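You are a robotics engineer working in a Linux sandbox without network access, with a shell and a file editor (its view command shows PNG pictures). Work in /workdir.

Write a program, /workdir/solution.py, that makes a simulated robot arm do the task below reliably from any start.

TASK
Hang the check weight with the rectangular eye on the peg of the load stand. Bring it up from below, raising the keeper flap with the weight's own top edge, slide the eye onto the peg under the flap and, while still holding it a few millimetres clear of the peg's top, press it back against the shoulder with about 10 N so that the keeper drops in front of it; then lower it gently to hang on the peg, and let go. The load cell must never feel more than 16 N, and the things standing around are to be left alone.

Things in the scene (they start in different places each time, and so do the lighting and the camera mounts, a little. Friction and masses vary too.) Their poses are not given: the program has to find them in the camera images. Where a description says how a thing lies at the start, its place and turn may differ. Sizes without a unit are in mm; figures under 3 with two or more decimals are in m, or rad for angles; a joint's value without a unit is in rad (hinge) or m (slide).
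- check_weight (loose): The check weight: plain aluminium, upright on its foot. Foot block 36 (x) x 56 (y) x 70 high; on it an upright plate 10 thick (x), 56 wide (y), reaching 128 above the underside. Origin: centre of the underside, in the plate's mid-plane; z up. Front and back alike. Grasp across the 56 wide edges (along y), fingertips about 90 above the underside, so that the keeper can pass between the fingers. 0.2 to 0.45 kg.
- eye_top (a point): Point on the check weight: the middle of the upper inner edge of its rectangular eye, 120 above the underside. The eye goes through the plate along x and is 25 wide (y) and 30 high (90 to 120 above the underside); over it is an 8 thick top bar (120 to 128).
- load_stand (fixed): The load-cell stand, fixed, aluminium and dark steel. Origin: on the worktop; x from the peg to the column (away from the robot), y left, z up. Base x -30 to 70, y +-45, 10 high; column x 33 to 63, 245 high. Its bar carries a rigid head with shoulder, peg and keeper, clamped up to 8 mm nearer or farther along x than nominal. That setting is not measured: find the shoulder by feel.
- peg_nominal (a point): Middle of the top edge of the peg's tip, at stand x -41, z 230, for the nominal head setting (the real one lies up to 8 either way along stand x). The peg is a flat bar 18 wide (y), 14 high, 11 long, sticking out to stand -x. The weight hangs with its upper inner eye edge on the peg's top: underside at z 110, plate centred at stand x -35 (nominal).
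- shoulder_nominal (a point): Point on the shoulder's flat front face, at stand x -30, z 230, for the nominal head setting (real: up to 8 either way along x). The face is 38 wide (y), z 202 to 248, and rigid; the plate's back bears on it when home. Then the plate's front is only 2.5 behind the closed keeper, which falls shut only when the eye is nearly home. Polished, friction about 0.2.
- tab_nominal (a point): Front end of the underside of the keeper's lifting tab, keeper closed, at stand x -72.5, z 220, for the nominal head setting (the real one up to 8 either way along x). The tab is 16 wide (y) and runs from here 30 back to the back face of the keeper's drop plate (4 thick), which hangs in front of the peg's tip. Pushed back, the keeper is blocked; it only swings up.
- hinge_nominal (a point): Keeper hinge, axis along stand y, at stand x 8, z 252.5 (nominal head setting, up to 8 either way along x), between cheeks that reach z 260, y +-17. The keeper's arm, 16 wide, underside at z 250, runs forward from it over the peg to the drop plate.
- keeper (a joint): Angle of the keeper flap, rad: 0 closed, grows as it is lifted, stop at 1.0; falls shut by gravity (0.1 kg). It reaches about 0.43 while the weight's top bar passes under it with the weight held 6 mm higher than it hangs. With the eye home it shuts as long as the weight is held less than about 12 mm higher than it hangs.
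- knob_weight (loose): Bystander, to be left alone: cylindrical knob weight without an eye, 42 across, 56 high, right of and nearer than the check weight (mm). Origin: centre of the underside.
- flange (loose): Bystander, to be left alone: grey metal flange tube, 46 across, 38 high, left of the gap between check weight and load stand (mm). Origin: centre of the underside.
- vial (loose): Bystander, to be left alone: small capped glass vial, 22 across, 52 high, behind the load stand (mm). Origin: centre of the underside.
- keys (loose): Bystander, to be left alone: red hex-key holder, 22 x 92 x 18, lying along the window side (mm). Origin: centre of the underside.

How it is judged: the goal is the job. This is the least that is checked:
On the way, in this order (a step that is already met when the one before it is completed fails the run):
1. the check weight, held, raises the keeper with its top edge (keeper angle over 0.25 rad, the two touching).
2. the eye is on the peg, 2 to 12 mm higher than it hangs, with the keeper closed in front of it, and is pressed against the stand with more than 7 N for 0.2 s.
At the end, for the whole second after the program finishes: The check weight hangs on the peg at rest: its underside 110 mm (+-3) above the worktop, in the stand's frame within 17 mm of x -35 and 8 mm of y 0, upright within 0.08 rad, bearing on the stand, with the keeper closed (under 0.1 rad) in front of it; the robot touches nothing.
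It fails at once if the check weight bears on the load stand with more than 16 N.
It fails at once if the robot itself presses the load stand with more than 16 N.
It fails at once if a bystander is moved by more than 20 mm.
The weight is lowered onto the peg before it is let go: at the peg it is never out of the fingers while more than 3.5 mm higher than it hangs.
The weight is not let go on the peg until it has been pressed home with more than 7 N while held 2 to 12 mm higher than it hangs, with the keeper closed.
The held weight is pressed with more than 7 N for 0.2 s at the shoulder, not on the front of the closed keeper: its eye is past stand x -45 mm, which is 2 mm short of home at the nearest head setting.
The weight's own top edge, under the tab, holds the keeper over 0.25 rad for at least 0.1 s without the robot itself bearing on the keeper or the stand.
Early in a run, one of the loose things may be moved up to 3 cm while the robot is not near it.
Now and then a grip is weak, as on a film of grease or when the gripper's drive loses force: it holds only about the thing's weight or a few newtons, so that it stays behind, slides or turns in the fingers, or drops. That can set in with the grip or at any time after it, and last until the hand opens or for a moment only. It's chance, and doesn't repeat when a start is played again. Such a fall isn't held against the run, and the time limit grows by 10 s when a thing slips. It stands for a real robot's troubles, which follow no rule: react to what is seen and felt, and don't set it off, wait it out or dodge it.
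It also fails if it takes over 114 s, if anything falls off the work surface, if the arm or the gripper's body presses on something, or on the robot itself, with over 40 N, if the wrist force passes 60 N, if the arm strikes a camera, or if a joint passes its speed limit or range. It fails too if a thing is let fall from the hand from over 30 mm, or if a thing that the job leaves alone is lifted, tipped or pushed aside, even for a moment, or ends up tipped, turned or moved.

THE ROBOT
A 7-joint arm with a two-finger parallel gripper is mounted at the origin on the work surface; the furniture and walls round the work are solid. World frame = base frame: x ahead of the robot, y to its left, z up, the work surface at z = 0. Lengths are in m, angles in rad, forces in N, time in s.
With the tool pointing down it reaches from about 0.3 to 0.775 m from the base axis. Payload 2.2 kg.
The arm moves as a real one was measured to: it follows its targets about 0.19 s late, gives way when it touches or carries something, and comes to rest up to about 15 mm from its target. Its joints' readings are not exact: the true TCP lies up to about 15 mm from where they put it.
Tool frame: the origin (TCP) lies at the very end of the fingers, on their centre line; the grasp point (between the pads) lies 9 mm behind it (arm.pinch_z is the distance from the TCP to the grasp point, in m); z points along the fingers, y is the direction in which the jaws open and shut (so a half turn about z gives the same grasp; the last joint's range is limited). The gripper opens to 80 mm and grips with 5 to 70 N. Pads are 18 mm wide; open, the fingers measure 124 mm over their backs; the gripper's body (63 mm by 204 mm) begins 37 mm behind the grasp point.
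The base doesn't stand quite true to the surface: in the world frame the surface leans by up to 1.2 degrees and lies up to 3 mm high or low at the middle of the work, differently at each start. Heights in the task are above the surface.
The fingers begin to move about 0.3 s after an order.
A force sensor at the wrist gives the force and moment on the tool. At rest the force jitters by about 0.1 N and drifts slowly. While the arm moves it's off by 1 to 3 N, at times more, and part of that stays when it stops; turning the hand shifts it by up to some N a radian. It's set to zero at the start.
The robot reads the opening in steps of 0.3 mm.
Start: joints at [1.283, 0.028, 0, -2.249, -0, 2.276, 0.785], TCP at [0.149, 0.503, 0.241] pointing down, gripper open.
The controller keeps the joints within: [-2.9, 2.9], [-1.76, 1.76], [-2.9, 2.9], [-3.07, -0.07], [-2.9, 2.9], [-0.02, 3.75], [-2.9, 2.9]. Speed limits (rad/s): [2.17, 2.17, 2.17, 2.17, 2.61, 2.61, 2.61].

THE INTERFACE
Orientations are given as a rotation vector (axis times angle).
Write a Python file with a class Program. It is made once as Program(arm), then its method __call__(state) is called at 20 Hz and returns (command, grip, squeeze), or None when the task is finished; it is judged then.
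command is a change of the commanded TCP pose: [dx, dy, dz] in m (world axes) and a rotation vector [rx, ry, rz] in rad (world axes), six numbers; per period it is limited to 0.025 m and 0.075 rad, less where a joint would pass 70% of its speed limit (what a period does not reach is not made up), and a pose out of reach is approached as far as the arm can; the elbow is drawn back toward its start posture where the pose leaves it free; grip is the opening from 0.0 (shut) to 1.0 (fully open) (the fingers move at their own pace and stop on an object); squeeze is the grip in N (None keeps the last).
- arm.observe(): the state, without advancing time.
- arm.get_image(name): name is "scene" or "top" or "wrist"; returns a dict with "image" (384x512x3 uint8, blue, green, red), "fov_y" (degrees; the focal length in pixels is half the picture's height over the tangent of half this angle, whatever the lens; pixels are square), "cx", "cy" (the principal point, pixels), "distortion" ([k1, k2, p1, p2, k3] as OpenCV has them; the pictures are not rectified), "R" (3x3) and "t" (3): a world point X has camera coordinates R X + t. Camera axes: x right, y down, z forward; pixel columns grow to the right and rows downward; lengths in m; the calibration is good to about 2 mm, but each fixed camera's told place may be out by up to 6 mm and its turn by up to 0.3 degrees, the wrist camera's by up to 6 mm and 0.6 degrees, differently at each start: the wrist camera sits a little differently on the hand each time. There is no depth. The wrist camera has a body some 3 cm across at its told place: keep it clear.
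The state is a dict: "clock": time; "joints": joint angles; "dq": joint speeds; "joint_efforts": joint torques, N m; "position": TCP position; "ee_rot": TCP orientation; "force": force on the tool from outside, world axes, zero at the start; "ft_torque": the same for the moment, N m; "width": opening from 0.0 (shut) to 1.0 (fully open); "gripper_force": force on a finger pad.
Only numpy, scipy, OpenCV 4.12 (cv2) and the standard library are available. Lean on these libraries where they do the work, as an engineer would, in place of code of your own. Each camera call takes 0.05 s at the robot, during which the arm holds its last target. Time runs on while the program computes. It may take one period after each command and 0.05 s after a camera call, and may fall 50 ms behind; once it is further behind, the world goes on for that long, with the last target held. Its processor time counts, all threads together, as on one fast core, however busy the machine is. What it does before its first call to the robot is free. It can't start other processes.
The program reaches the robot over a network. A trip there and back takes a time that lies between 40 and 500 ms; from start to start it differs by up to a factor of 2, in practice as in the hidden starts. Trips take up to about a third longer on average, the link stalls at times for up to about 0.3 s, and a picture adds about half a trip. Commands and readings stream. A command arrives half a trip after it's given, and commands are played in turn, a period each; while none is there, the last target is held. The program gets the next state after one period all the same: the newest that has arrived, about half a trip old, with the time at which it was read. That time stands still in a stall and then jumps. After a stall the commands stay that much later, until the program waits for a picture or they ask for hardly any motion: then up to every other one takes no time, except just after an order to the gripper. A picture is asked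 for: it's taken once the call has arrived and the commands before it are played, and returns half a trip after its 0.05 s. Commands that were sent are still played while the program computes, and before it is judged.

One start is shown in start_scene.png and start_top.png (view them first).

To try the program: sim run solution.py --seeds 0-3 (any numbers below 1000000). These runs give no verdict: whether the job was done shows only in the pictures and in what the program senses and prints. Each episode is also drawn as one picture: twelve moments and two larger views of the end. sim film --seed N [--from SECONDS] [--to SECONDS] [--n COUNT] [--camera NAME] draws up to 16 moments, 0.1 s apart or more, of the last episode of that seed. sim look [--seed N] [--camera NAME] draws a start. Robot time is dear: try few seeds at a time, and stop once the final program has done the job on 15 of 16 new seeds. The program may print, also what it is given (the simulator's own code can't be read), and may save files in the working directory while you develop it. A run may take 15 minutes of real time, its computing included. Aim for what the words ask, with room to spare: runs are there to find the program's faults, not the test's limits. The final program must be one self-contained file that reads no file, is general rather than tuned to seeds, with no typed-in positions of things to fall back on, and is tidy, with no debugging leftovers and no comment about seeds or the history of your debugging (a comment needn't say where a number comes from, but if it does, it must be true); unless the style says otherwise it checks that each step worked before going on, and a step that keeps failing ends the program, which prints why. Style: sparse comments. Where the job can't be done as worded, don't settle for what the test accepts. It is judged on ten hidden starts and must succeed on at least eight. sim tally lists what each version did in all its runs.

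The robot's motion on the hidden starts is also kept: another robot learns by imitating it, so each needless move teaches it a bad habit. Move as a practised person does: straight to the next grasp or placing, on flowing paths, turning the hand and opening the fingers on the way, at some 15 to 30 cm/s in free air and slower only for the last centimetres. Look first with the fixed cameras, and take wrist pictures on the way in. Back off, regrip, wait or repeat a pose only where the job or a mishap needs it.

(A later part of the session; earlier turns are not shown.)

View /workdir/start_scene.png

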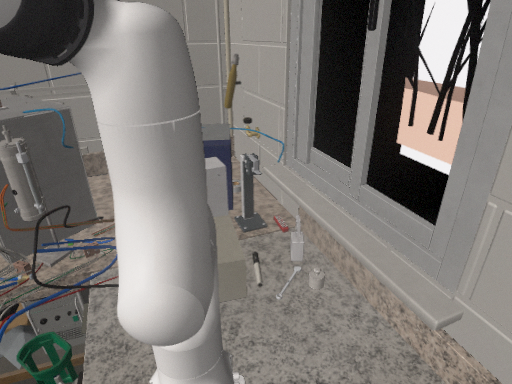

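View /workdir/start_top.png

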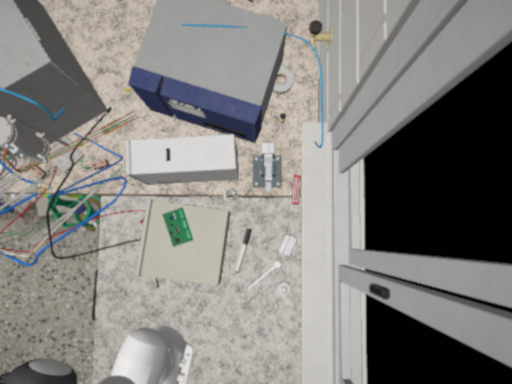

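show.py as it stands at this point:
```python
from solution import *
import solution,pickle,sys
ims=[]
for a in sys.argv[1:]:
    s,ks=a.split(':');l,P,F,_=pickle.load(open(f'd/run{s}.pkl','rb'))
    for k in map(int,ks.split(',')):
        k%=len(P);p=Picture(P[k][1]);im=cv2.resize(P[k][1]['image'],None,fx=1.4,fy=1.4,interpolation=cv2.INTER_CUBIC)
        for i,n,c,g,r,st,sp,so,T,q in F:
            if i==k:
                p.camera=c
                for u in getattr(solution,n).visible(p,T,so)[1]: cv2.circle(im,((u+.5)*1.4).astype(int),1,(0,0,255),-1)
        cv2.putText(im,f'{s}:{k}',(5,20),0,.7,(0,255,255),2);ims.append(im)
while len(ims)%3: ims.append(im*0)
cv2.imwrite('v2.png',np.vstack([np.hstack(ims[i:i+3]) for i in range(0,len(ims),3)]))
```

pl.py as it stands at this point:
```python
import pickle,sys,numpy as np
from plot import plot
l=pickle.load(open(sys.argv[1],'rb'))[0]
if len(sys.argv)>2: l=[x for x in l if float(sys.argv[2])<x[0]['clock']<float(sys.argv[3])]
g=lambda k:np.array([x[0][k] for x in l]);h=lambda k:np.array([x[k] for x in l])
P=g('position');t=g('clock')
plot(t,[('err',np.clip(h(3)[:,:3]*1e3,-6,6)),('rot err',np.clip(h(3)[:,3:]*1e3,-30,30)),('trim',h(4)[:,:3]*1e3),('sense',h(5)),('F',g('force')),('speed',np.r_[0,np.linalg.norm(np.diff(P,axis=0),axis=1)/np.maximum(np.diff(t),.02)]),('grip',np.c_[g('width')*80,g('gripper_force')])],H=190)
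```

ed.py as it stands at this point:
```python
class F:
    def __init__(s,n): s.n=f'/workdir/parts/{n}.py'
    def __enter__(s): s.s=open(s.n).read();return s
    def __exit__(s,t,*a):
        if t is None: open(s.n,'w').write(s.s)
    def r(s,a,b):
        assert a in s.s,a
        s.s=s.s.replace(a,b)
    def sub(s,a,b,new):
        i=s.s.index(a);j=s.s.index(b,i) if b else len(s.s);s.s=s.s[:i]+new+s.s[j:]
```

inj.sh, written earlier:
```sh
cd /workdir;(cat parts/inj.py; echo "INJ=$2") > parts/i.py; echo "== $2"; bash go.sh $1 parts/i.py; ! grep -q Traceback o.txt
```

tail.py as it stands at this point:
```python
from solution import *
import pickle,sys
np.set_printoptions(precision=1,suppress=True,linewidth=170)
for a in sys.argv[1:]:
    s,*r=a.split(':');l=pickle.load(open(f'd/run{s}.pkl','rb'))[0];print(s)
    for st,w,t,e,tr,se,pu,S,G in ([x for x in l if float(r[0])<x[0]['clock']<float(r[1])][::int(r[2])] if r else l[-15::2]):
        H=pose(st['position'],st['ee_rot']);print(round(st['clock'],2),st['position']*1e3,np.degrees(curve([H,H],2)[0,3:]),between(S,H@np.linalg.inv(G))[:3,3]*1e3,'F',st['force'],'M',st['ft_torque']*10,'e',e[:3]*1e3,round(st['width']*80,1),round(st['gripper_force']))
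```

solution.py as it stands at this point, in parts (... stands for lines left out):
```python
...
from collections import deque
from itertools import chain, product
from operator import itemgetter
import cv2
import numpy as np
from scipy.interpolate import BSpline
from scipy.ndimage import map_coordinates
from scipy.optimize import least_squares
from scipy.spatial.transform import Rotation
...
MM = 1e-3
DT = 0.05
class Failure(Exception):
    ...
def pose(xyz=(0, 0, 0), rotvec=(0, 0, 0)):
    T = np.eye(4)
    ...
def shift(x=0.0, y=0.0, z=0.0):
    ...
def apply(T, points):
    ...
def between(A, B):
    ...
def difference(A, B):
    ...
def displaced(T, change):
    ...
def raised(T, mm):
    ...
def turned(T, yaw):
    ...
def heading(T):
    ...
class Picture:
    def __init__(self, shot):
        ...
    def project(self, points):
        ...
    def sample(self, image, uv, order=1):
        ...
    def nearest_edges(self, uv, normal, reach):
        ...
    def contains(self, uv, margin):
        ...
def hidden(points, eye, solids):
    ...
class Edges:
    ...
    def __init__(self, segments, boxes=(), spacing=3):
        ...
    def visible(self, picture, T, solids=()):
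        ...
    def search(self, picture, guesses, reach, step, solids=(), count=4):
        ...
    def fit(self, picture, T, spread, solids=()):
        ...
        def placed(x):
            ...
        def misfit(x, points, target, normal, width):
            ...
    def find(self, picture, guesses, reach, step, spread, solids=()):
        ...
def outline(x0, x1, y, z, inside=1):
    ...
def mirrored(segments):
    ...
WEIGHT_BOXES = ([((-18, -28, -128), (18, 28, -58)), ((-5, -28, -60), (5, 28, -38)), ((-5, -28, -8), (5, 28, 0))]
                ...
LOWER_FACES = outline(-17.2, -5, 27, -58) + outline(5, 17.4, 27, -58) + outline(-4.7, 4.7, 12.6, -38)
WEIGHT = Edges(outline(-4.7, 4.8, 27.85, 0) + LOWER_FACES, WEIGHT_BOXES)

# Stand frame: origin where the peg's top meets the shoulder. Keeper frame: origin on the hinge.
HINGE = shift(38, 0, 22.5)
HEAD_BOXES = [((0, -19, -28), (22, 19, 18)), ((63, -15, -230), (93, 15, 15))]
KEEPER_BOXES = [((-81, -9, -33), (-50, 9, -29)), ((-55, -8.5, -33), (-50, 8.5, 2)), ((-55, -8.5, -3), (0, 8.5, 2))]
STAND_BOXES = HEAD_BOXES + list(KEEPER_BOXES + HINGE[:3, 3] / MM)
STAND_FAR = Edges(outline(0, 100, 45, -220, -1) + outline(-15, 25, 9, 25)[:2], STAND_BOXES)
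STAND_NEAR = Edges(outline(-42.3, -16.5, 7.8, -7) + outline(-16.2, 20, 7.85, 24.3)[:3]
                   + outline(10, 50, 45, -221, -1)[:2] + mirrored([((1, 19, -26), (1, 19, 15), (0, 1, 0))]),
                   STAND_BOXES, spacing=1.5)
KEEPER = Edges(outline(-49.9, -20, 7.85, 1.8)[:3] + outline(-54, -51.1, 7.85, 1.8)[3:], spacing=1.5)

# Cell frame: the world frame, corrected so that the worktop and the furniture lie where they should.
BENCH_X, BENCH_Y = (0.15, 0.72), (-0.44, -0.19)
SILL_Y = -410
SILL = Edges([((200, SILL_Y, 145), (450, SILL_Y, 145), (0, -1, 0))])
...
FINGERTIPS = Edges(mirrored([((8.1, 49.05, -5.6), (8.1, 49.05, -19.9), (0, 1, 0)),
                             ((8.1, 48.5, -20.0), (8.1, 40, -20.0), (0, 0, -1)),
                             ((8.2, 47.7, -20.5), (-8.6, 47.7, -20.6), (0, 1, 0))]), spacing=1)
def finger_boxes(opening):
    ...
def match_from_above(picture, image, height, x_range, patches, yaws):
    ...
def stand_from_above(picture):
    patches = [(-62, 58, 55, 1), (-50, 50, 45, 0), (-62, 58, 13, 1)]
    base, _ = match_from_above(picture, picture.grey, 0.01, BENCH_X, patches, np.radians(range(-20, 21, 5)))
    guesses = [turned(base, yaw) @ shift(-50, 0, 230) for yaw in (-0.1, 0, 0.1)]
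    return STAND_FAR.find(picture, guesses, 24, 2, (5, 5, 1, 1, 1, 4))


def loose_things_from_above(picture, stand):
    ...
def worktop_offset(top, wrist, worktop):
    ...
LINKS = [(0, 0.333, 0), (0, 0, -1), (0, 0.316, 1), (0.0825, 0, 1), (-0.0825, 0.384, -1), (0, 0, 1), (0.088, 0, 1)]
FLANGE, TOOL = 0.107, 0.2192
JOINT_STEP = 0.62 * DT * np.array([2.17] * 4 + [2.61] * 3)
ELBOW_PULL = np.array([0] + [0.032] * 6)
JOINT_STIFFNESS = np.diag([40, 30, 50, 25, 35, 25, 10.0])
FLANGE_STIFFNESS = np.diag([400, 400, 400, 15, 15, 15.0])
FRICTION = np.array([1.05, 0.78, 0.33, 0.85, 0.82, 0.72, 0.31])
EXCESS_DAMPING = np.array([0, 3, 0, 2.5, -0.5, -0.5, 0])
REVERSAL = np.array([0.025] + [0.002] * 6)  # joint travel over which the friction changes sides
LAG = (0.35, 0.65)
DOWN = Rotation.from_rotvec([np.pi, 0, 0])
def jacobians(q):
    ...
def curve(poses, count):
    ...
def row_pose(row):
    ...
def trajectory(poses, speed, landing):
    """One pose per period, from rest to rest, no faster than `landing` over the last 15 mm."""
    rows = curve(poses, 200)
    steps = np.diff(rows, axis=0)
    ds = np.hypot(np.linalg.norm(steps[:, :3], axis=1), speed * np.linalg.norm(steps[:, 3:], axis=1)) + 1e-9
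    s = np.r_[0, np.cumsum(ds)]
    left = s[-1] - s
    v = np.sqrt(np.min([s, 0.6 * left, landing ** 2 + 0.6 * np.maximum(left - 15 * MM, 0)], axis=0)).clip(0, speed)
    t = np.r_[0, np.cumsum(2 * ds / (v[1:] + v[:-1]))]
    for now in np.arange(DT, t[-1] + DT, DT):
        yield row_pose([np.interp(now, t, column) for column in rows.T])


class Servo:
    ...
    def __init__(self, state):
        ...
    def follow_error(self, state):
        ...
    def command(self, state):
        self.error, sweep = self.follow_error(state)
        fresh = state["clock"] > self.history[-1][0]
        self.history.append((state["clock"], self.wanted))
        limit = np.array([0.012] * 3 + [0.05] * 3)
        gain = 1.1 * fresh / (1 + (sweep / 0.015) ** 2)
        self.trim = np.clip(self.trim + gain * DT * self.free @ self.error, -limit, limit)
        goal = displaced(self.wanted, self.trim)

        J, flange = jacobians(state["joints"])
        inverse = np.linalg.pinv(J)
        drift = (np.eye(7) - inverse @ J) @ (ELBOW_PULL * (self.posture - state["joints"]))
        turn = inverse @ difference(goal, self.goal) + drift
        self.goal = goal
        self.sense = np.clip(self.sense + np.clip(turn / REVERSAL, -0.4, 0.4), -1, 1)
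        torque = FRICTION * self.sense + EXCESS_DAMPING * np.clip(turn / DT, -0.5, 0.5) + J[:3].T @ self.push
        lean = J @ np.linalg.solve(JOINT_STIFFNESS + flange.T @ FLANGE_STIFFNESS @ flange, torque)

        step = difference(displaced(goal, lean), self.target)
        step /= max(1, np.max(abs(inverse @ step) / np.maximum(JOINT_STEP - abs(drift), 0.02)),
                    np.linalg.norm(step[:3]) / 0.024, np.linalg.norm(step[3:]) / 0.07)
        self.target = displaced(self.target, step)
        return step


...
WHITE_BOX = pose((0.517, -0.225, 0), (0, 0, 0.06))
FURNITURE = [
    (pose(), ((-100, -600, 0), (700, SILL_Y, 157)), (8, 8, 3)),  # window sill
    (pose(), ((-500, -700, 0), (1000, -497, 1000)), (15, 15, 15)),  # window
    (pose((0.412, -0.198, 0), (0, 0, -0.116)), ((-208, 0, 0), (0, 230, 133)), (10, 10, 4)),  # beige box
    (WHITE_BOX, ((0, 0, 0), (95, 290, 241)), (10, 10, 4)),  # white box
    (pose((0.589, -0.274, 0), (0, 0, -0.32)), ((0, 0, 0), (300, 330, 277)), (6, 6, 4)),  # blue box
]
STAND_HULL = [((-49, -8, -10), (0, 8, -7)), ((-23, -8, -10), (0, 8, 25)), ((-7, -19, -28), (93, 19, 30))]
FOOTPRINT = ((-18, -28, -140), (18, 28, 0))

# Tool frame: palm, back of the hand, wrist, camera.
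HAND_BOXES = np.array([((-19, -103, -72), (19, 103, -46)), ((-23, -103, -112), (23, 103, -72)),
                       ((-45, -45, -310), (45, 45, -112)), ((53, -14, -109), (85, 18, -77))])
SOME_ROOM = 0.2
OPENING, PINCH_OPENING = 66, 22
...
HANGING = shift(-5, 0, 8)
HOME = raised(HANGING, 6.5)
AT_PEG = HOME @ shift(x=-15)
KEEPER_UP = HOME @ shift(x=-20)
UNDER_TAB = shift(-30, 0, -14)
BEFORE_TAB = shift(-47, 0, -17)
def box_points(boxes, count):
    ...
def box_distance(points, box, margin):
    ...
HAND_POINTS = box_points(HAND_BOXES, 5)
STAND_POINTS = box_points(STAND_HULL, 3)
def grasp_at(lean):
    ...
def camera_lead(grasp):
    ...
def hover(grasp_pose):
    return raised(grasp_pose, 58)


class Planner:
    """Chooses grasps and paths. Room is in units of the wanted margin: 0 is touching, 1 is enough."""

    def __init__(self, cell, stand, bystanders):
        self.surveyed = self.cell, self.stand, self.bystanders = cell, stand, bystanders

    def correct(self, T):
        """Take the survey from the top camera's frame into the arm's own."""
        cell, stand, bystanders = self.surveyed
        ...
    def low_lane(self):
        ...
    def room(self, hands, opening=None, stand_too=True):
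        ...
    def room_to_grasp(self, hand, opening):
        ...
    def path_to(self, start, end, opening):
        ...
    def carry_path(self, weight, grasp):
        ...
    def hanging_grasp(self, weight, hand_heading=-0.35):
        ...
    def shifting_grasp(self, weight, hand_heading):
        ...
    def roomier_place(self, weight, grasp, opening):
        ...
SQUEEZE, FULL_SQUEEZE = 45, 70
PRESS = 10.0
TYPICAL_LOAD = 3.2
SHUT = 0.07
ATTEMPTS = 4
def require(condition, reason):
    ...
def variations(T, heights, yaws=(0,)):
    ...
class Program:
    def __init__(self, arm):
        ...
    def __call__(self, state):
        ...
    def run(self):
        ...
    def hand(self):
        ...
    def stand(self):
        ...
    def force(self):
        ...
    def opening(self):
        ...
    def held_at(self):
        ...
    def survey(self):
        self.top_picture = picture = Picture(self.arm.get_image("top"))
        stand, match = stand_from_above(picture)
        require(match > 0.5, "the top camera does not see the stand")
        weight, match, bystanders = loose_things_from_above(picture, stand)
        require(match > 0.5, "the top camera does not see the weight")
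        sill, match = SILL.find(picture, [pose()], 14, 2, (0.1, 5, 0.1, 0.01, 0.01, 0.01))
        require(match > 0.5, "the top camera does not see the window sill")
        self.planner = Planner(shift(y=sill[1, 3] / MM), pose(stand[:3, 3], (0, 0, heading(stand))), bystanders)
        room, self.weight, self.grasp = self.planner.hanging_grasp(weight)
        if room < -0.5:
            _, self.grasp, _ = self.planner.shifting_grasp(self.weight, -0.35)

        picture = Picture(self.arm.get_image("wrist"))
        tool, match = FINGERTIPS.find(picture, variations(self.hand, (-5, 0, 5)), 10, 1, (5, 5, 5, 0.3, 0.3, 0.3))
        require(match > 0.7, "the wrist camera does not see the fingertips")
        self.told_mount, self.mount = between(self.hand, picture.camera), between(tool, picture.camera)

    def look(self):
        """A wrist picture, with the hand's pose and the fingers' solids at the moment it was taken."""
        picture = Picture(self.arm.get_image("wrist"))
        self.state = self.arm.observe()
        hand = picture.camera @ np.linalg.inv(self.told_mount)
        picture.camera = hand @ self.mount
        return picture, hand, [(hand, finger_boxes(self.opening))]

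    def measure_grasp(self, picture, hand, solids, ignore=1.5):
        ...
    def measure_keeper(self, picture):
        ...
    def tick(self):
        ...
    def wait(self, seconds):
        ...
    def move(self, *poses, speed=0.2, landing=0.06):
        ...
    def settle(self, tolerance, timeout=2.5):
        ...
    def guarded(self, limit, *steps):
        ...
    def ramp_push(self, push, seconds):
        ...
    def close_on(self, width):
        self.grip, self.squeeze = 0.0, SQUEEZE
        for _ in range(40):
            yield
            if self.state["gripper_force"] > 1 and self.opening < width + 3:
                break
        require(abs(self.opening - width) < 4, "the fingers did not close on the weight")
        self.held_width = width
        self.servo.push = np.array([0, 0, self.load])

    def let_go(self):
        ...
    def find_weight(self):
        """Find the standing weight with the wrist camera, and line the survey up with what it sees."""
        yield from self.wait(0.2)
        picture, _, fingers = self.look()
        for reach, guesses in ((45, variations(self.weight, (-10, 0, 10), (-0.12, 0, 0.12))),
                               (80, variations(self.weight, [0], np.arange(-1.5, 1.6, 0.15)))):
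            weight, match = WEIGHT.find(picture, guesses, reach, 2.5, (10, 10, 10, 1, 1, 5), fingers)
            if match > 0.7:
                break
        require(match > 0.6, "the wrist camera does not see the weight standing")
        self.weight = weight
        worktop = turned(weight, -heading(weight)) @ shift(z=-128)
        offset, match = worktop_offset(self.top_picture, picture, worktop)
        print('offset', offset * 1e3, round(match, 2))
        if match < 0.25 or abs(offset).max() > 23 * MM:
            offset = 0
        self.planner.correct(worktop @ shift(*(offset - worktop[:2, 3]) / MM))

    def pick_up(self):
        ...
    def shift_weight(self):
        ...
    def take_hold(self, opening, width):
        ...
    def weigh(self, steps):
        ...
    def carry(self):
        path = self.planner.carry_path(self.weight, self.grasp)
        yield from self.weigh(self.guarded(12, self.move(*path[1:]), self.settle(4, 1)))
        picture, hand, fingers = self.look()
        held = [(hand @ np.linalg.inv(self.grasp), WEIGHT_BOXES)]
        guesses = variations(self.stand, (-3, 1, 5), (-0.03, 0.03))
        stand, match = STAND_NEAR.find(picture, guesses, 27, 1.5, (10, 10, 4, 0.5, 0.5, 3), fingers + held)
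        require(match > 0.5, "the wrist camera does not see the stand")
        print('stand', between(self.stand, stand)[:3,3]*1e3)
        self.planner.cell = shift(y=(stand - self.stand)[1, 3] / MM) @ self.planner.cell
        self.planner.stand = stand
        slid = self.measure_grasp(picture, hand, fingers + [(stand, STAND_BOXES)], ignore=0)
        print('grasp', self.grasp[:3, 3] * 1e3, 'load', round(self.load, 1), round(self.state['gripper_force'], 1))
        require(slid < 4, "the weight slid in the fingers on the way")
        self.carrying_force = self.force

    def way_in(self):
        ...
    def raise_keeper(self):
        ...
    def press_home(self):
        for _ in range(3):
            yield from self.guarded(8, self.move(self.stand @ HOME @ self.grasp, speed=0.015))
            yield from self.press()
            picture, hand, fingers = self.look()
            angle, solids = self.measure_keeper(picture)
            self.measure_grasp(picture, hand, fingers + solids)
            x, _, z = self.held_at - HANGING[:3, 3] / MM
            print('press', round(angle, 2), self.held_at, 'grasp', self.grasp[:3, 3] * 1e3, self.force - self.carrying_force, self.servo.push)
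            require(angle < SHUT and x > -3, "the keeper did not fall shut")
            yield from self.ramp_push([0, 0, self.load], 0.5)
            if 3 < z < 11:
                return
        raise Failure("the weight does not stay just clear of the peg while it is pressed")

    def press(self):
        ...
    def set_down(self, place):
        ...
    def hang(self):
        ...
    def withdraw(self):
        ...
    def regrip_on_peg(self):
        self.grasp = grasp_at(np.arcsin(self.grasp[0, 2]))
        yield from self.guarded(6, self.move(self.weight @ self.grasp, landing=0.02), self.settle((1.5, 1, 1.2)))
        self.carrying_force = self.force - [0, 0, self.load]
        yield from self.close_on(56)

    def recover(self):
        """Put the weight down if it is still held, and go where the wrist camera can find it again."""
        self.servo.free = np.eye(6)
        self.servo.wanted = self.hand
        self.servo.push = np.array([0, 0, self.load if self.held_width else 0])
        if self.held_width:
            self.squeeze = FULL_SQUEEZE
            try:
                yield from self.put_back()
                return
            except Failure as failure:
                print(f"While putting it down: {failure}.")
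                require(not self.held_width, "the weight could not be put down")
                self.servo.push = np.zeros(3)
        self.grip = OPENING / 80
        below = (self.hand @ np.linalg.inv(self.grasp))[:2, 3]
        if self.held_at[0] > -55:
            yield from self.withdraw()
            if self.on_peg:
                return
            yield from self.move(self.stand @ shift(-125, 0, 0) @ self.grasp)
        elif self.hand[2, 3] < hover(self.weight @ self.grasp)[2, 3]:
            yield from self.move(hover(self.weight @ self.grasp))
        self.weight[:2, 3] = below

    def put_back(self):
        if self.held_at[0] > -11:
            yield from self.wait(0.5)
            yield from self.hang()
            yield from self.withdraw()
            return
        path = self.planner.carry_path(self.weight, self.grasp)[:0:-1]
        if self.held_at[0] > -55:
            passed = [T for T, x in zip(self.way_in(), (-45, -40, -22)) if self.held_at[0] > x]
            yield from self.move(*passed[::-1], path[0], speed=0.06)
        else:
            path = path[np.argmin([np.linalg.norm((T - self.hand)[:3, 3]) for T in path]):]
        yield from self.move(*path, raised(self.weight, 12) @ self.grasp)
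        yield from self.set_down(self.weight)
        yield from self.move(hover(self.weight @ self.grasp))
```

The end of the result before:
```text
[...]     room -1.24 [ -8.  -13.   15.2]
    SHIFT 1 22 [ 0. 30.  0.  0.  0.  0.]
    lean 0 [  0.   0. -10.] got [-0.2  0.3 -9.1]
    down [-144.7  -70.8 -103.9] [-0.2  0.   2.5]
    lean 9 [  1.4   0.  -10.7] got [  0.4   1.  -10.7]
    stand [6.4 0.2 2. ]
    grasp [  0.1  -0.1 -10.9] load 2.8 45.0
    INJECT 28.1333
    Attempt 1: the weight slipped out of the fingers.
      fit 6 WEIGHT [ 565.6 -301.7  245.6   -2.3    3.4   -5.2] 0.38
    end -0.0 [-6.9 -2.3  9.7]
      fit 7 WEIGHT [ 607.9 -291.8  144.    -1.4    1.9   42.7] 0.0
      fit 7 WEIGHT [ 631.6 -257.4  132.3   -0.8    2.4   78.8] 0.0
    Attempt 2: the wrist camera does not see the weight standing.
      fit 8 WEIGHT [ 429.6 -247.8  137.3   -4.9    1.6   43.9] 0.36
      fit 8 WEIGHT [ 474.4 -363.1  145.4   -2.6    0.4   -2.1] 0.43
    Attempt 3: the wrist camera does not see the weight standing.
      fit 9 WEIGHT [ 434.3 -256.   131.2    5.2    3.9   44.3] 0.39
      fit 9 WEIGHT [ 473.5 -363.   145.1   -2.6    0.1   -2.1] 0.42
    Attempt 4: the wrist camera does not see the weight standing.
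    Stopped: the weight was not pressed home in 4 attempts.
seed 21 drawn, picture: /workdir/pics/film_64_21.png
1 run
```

```bash
cd /workdir; python3 show.py 18:4 21:6,7,8 20:7,9; python3 pl.py d/run20.pkl 28 55; wc -l solution.py
```

View /workdir/v2.png

View /workdir/v.png

```text
977 solution.py
```

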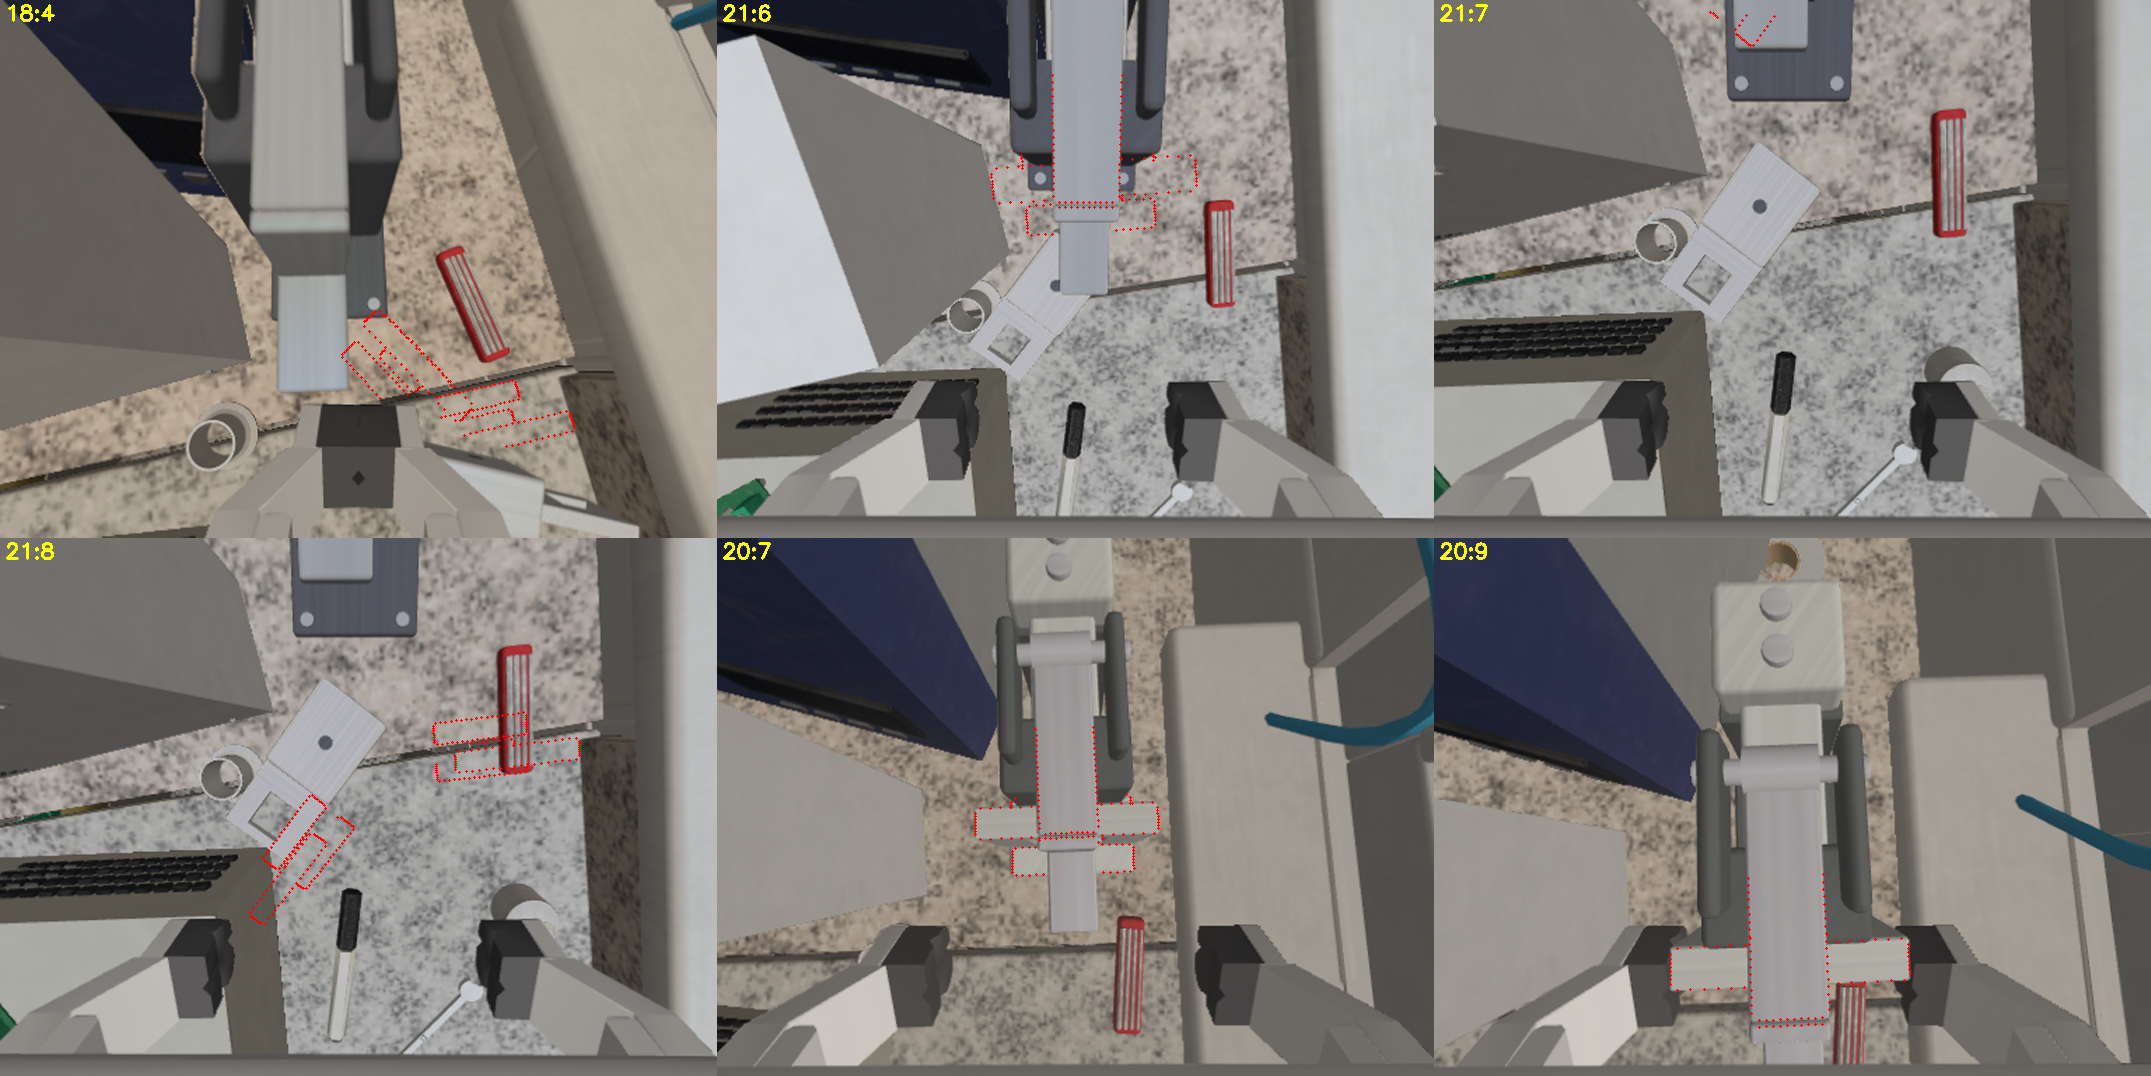

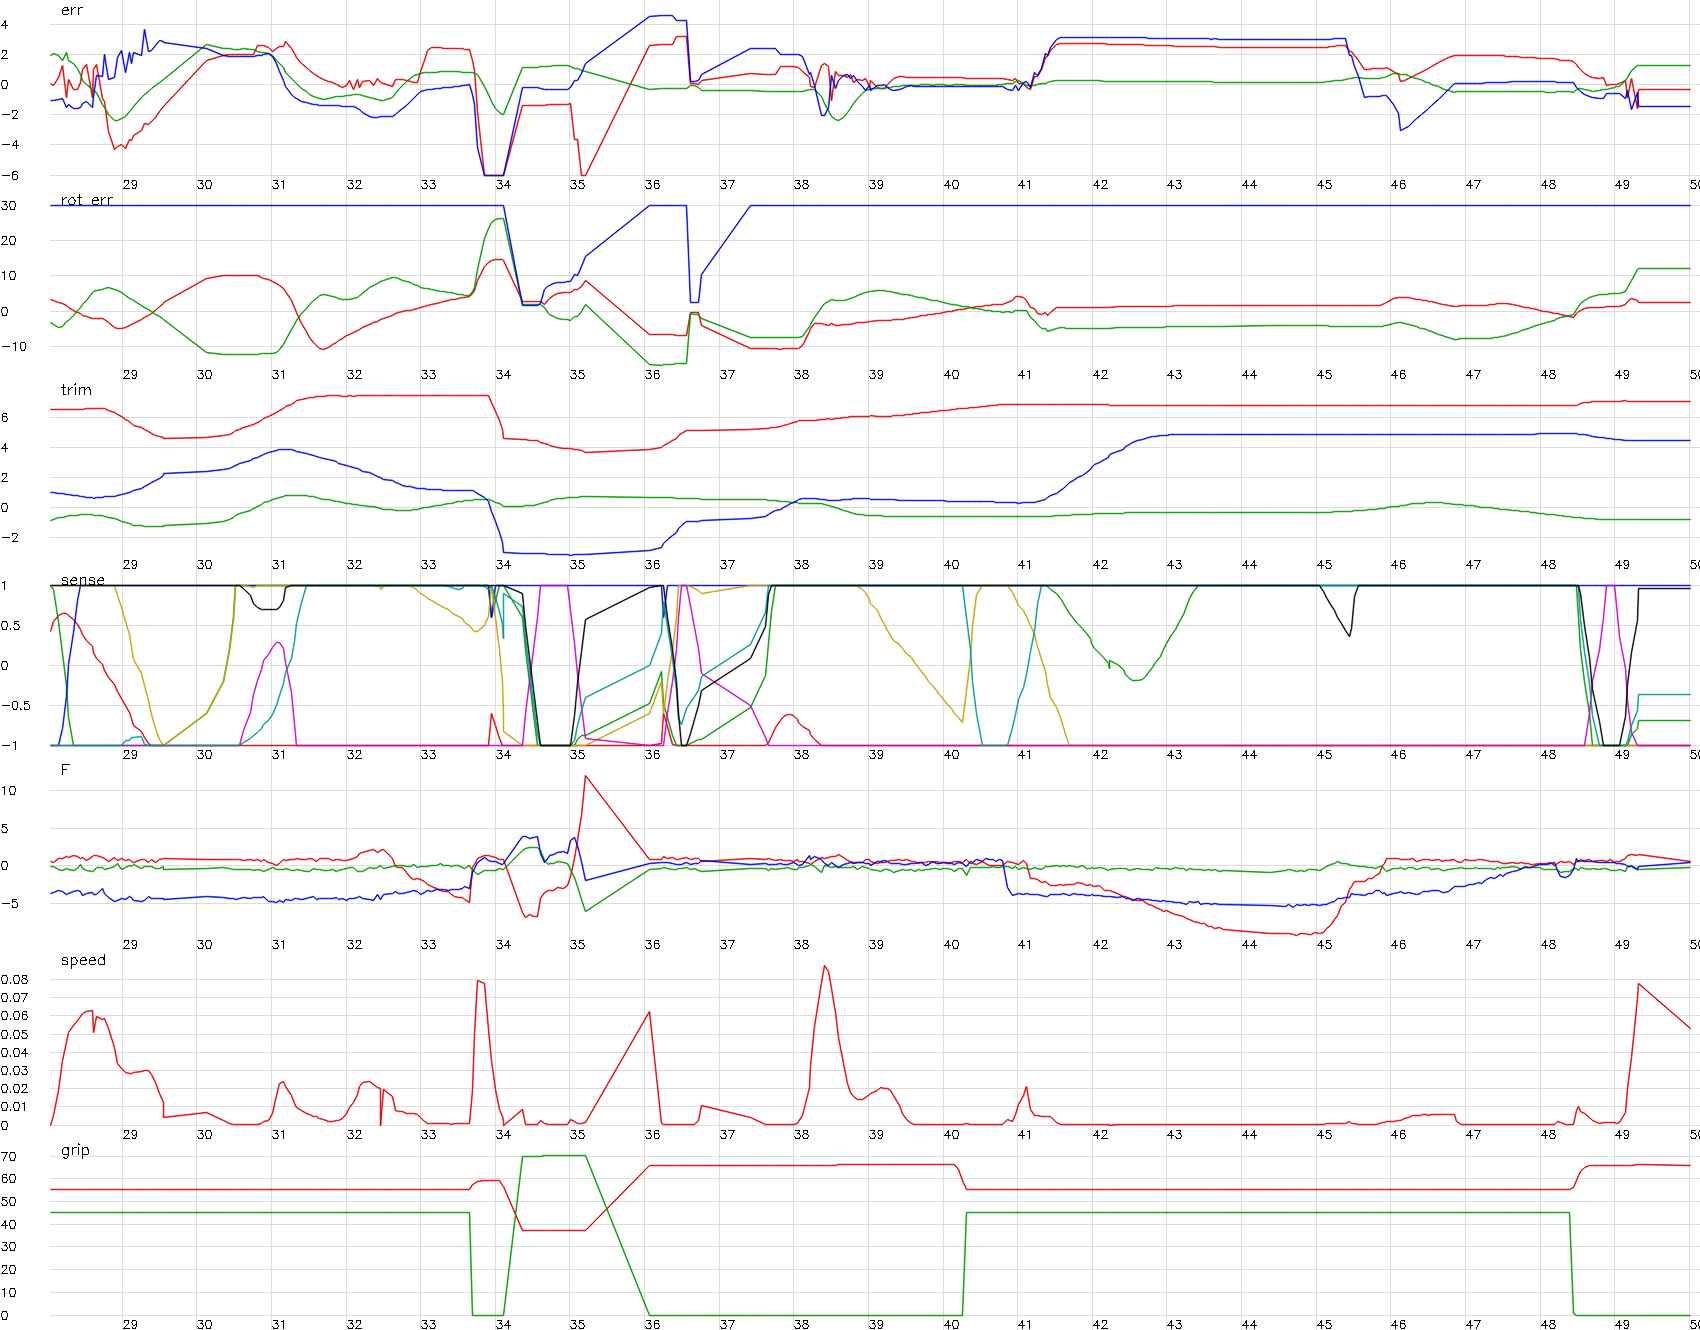

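```bash
cd /workdir; python3 - <<'E'
from solution import *
import pickle
for s in list(range(4,18))+[19,20,21]:
    l,P,F,m=pickle.load(open(f'd/run{s}.pkl','rb'));w=[f for f in F if f[0]==2];p=Picture(P[2][1]);p.camera=w[0][2];W=w[0][8];t=Picture(P[0][1]);S=F[0][8];S=pose(S[:3,3],(0,0,heading(S)))
    wt=turned(W,-heading(W))@shift(z=-128);o,q=worktop_offset(t,p,wt);N=[f for f in F if f[1]=='STAND_NEAR'][0][8]
    xs=np.arange(-10,10.1,1);g=t.sample(t.grey,t.project(apply(S,np.array([[(x-16.5,y,9) for y in (-3,0,3)] for x in xs])*MM))).mean(1)
    print(s,xs[g.argmin()],(between(wt@shift(*(o-wt[:2,3])/MM)@S,N)[:3,3]*1e3).round(1),round(np.ptp(g),2))
from ed import F
with F('c_arm') as f:
    f.r('''        J, flange = jacobians(state["joints"])
''','''        behind = difference(self.target, pose(state["position"], state["ee_rot"]))
        joints = state["joints"] + np.linalg.pinv(jacobians(state["joints"])[0]) @ behind
        J, flange = jacobians(joints)
''');f.r('(self.posture - state["joints"])','(self.posture - joints)')
    f.r("[0.012] * 3 + [0.05] * 3","[0.02] * 3 + [0.15] * 3");f.r("0.62 * DT","0.58 * DT")
    f.r("    ds = np.hypot(np.linalg.norm(steps[:, :3], axis=1), speed * np.linalg.norm(steps[:, 3:], axis=1)) + 1e-9","    ds = np.linalg.norm(steps * np.repeat([1, speed / TURN_RATE], 3), axis=1) + 1e-9")
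    f.r("LAG =","TURN_RATE = 0.85\nLAG =")
with F('e_task') as f:
    f.r("self.grip, self.squeeze = 0.0, SQUEEZE","self.grip = max(width - 11, 0) / 80  # should the weight escape, the fingers stop short of the stand's head\n        self.squeeze = SQUEEZE")
    f.r("        self.state = self.arm.observe()\n        hand","        self.state = self.arm.observe()\n        self.forces.extend([self.state[\"force\"]] * 3)\n        hand")
    f.r("x > -3","x > -4")
    f.r("                return\n        raise Failure(\"the weight does not stay","                return\n            yield from self.lift_off_peg()\n        raise Failure(\"the weight does not stay")
    f.r("        yield from self.close_on(56)\n",'''        yield from self.close_on(56)
        yield from self.lift_off_peg()

    def lift_off_peg(self):
        clear = self.stand @ HOME @ shift(x=-1.8) @ self.grasp
        yield from self.guarded(9, self.move(clear, speed=0.015), self.settle(1.8))
''')
    f.sub("        self.grip = OPENING / 80\n        below","    def put_back",'''        self.grip = OPENING / 80
        yield from self.wait(0.4)
        if self.held_at[0] > -55:
            yield from self.withdraw()
            if self.on_peg:
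                return
        lookout = hover(self.weight @ self.grasp)
        if self.hand[2, 3] > lookout[2, 3] - 10 * MM:  # it may have fallen anywhere on the way
            self.weight = self.stand @ shift(-125, 0, -102)
            lookout = self.weight @ shift(-camera_lead(self.grasp) / 2, 0, 135) @ self.grasp
            lookout = self.weight @ shift(-30, 0, 135) @ grasp_at(0.35)
        yield from self.move(lookout)
        yield from self.settle(5, 1)

''')
    f.r("            lookout = self.weight @ shift(-camera_lead(self.grasp) / 2, 0, 135) @ self.grasp\n","")
    f.sub("        for reach, guesses in","            if match > 0.7",'''        for guesses, reach, step in ((variations(self.weight, (-10, 0, 10), (-0.12, 0, 0.12)), 45, 2.5),
                                     (variations(self.weight, [0], np.arange(-1.5, 1.6, 0.15)), 111, 3)):
            weight, match = WEIGHT.find(picture, guesses, reach, step, (10, 10, 10, 1, 1, 5), fingers)
''')
E
bash inj.sh 18 "('carry',18,'drop')" && bash inj.sh 20 "('press',10,'drop')"
```

```text
4 10.0 [ 7.5 -3.3  5. ] 0.32
5 -5.0 [-3.9  5.9  1.6] 0.27
6 10.0 [10.2 -0.4  0.6] 0.23
7 5.0 [5.9 1.7 4.4] 0.25
8 -1.0 [-2.4  1.5  3.6] 0.25
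9 -4.0 [-8.  -6.5  1.4] 0.26
10 5.0 [-0.   4.   3.6] 0.26
11 10.0 [11.6 -1.7  1.1] 0.28
12 6.0 [10.5 -3.8  2.3] 0.29
13 -3.0 [-6.7  2.4  0.1] 0.22
14 1.0 [ 3.1 -5.8  3.7] 0.26
15 0.0 [-1.8  1.7  3.6] 0.27
16 -2.0 [-5.6 -2.6  2.3] 0.29
17 5.0 [3.7 1.6 3.9] 0.29
19 0.0 [2.6 6.7 5.3] 0.24
20 4.0 [ 2.4 -6.   0.3] 0.2
21 10.0 [6.4 0.2 2. ] 0.12
== ('carry',18,'drop')
seed 18: ran (32.29 s, 1.02 s of it while the program computed)
   {'wrist_N': 11.18, 'joint_speed': 0.65}
    offset [ -2. -12.] 0.43
    room 0.93 [ -1.9  -8.1 -11.9]
    lean 32 [  4.8   0.  -12.4] got [  5.3   0.4 -13.2]
    INJECT 14.7833
    stand [4.7 0.3 0.6]
    grasp [  3.9   0.1 -12.1] load 4.1 45.0
    up 0.48 [-25.6   0.2  14.5] grasp [  3.9   0.1 -12.1] [ 0.3 -0.4 -0.8]
    press -0.04 [-3.5  1.3 15. ] grasp [  3.9   0.1 -12.1] [-9.5  1.5  1.6] [10.1 -1.6  4.4]
    down [-4.6 -1.3  9.3] [-0.6  0.1  3.3]
    end 0.01 [-4.  -1.3  9.9]
    The weight hangs on the peg behind the closed keeper.
seed 18 drawn, picture: /workdir/pics/film_65_18.png
1 run
== ('press',10,'drop')
seed 20: ran (46.6 s, 1.03 s of it while the program computed)
   {'wrist_N': 11.1, 'joint_speed': 0.63}
    offset [4. 0.] 0.57
    room 0.02 [  4.   -8.6 -10.4]
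    SHIFT 1 22 [ 0. 15.  0.  0.  0.  0.]
    lean 0 [  0.   0. -10.] got [-1.2 -0.9 -9.4]
    down [-142.8   32.9 -100.4] [-0.5  0.5  2.5]
    lean 26 [  3.9   0.  -14.8] got [  3.1  -0.3 -14.2]
    stand [ 2.6 -6.5 -0.1]
    grasp [  4.4   0.  -14.1] load 3.8 45.0
    up 0.43 [-25.    1.   15.1] grasp [  4.4   0.  -14.1] [ 0.3 -0.1 -1. ]
    INJECT 37.1667
    press -0.02 [-6.5 -1.  14.2] grasp [  4.4   0.  -14.1] [-10.9  -0.5   1.1] [9.2 0.2 3.9]
    down [-6.8  0.5  8.3] [-0.3 -0.1  2.8]
    end -0.04 [-7.3  0.5  7.1]
    The weight hangs on the peg behind the closed keeper.
seed 20 drawn, picture: /workdir/pics/film_66_20.png
1 run
```

```bash
cd /workdir; sed -i 's/if g>0:/if g>.6:/' parts/inj.py; python3 - <<'E'
from ed import F
with F('b_vis') as f:
    f.r("    return STAND_FAR.find(picture, guesses, 24, 2, (5, 5, 1, 1, 1, 4))\n",'''    stand, match = STAND_FAR.find(picture, guesses, 24, 2, (5, 5, 1, 1, 1, 4))
    # The drop plate's front shows as a dark line, which tells the head's setting roughly.
    heads = [pose(stand[:3, 3], (0, 0, heading(stand))) @ shift(x=x) for x in range(-9, 10)]
    line = np.array([(-16.5, y, 9) for y in (-3, 0, 3)]) * MM
    return min(heads, key=lambda T: picture.sample(picture.grey, picture.project(apply(T, line))).sum()), match
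''')
with F('d_plan') as f:
    f.r("((-49, -8","((-46, -8");f.r("((-23, -8, -10)","((-20, -8, -10)");f.r("((-7, -19","((-4, -19")
with F('e_task') as f:
    f.r("pose(stand[:3, 3], (0, 0, heading(stand))), bystanders","stand, bystanders");f.r("guesses, 27, 1.5","guesses, 21, 1.5")
E
bash inj.sh 18 "('carry',18,'drop')" && bash inj.sh 22 "('press',10,'drop')"; python3 pl.py d/run22.pkl 14 60
```

View /workdir/v.png

```text
== ('carry',18,'drop')
seed 18: ran (27.14 s, 2.42 s of it while the program computed)
   {'wrist_N': 4.82, 'joint_speed': 0.65}
    offset [ -2. -12.] 0.43
    room 1 [ -1.9  -8.1 -12.2]
    lean 32 [  4.8   0.  -12.4] got [  5.2   0.4 -13.1]
    INJECT 14.5333
    Attempt 1: the weight slipped out of the fingers.
      fit 4 WEIGHT [ 454.7 -306.1  129.5    0.7   -3.7    0.6] 0.44
      fit 4 WEIGHT [ 451.3 -358.6  151.     0.7   -4.1    0.3] 0.46
    Attempt 2: the wrist camera does not see the weight standing.
      fit 5 WEIGHT [ 455.9 -264.5  121.8    0.1   -3.6    0.1] 0.45
      fit 5 WEIGHT [ 350.8 -226.4  124.6   -0.7   -4.2  -97.7] 0.48
    Attempt 3: the wrist camera does not see the weight standing.
      fit 6 WEIGHT [ 455.3 -306.8  127.9    0.9   -3.6    0.6] 0.47
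      fit 6 WEIGHT [ 295.8 -218.9  113.8   -2.4   -1.7  -97.4] 0.48
    Attempt 4: the wrist camera does not see the weight standing.
    Stopped: the weight was not pressed home in 4 attempts.
seed 18 drawn, picture: /workdir/pics/film_67_18.png
1 run
== ('press',10,'drop')
seed 22: ran (39.24 s, 1.01 s of it while the program computed)
   {'wrist_N': 10.45, 'joint_speed': 0.55}
    offset [ 2. -2.] 0.61
    room 1 [ 2.1 -6.1  1.4]
    lean 20 [  3.1   0.  -13.1] got [  3.2  -0.8 -12.9]
    stand [-6.  -4.3  3.3]
    grasp [  3.4  -0.1 -13. ] load 3.0 45.0
    up 0.38 [-24.7   1.5  12.1] grasp [  3.4  -0.1 -13. ] [ 0.   0.3 -0.6]
    INJECT 20.1417
    Attempt 1: the weight slipped out of the fingers.
    end -0.02 [-7.7 -3.4  7.1]
    press -0.05 [-8. -1. 14.] grasp [  3.1   0.  -13.1] [-9.  -1.5 -1.7] [5.8 0.4 3. ]
    down [-8.9  1.4  6.7] [-2.8  0.   2.3]
    end 0.0 [-7.6  0.7  7.3]
    The weight hangs on the peg behind the closed keeper.
seed 22 drawn, picture: /workdir/pics/film_68_22.png
1 run
```

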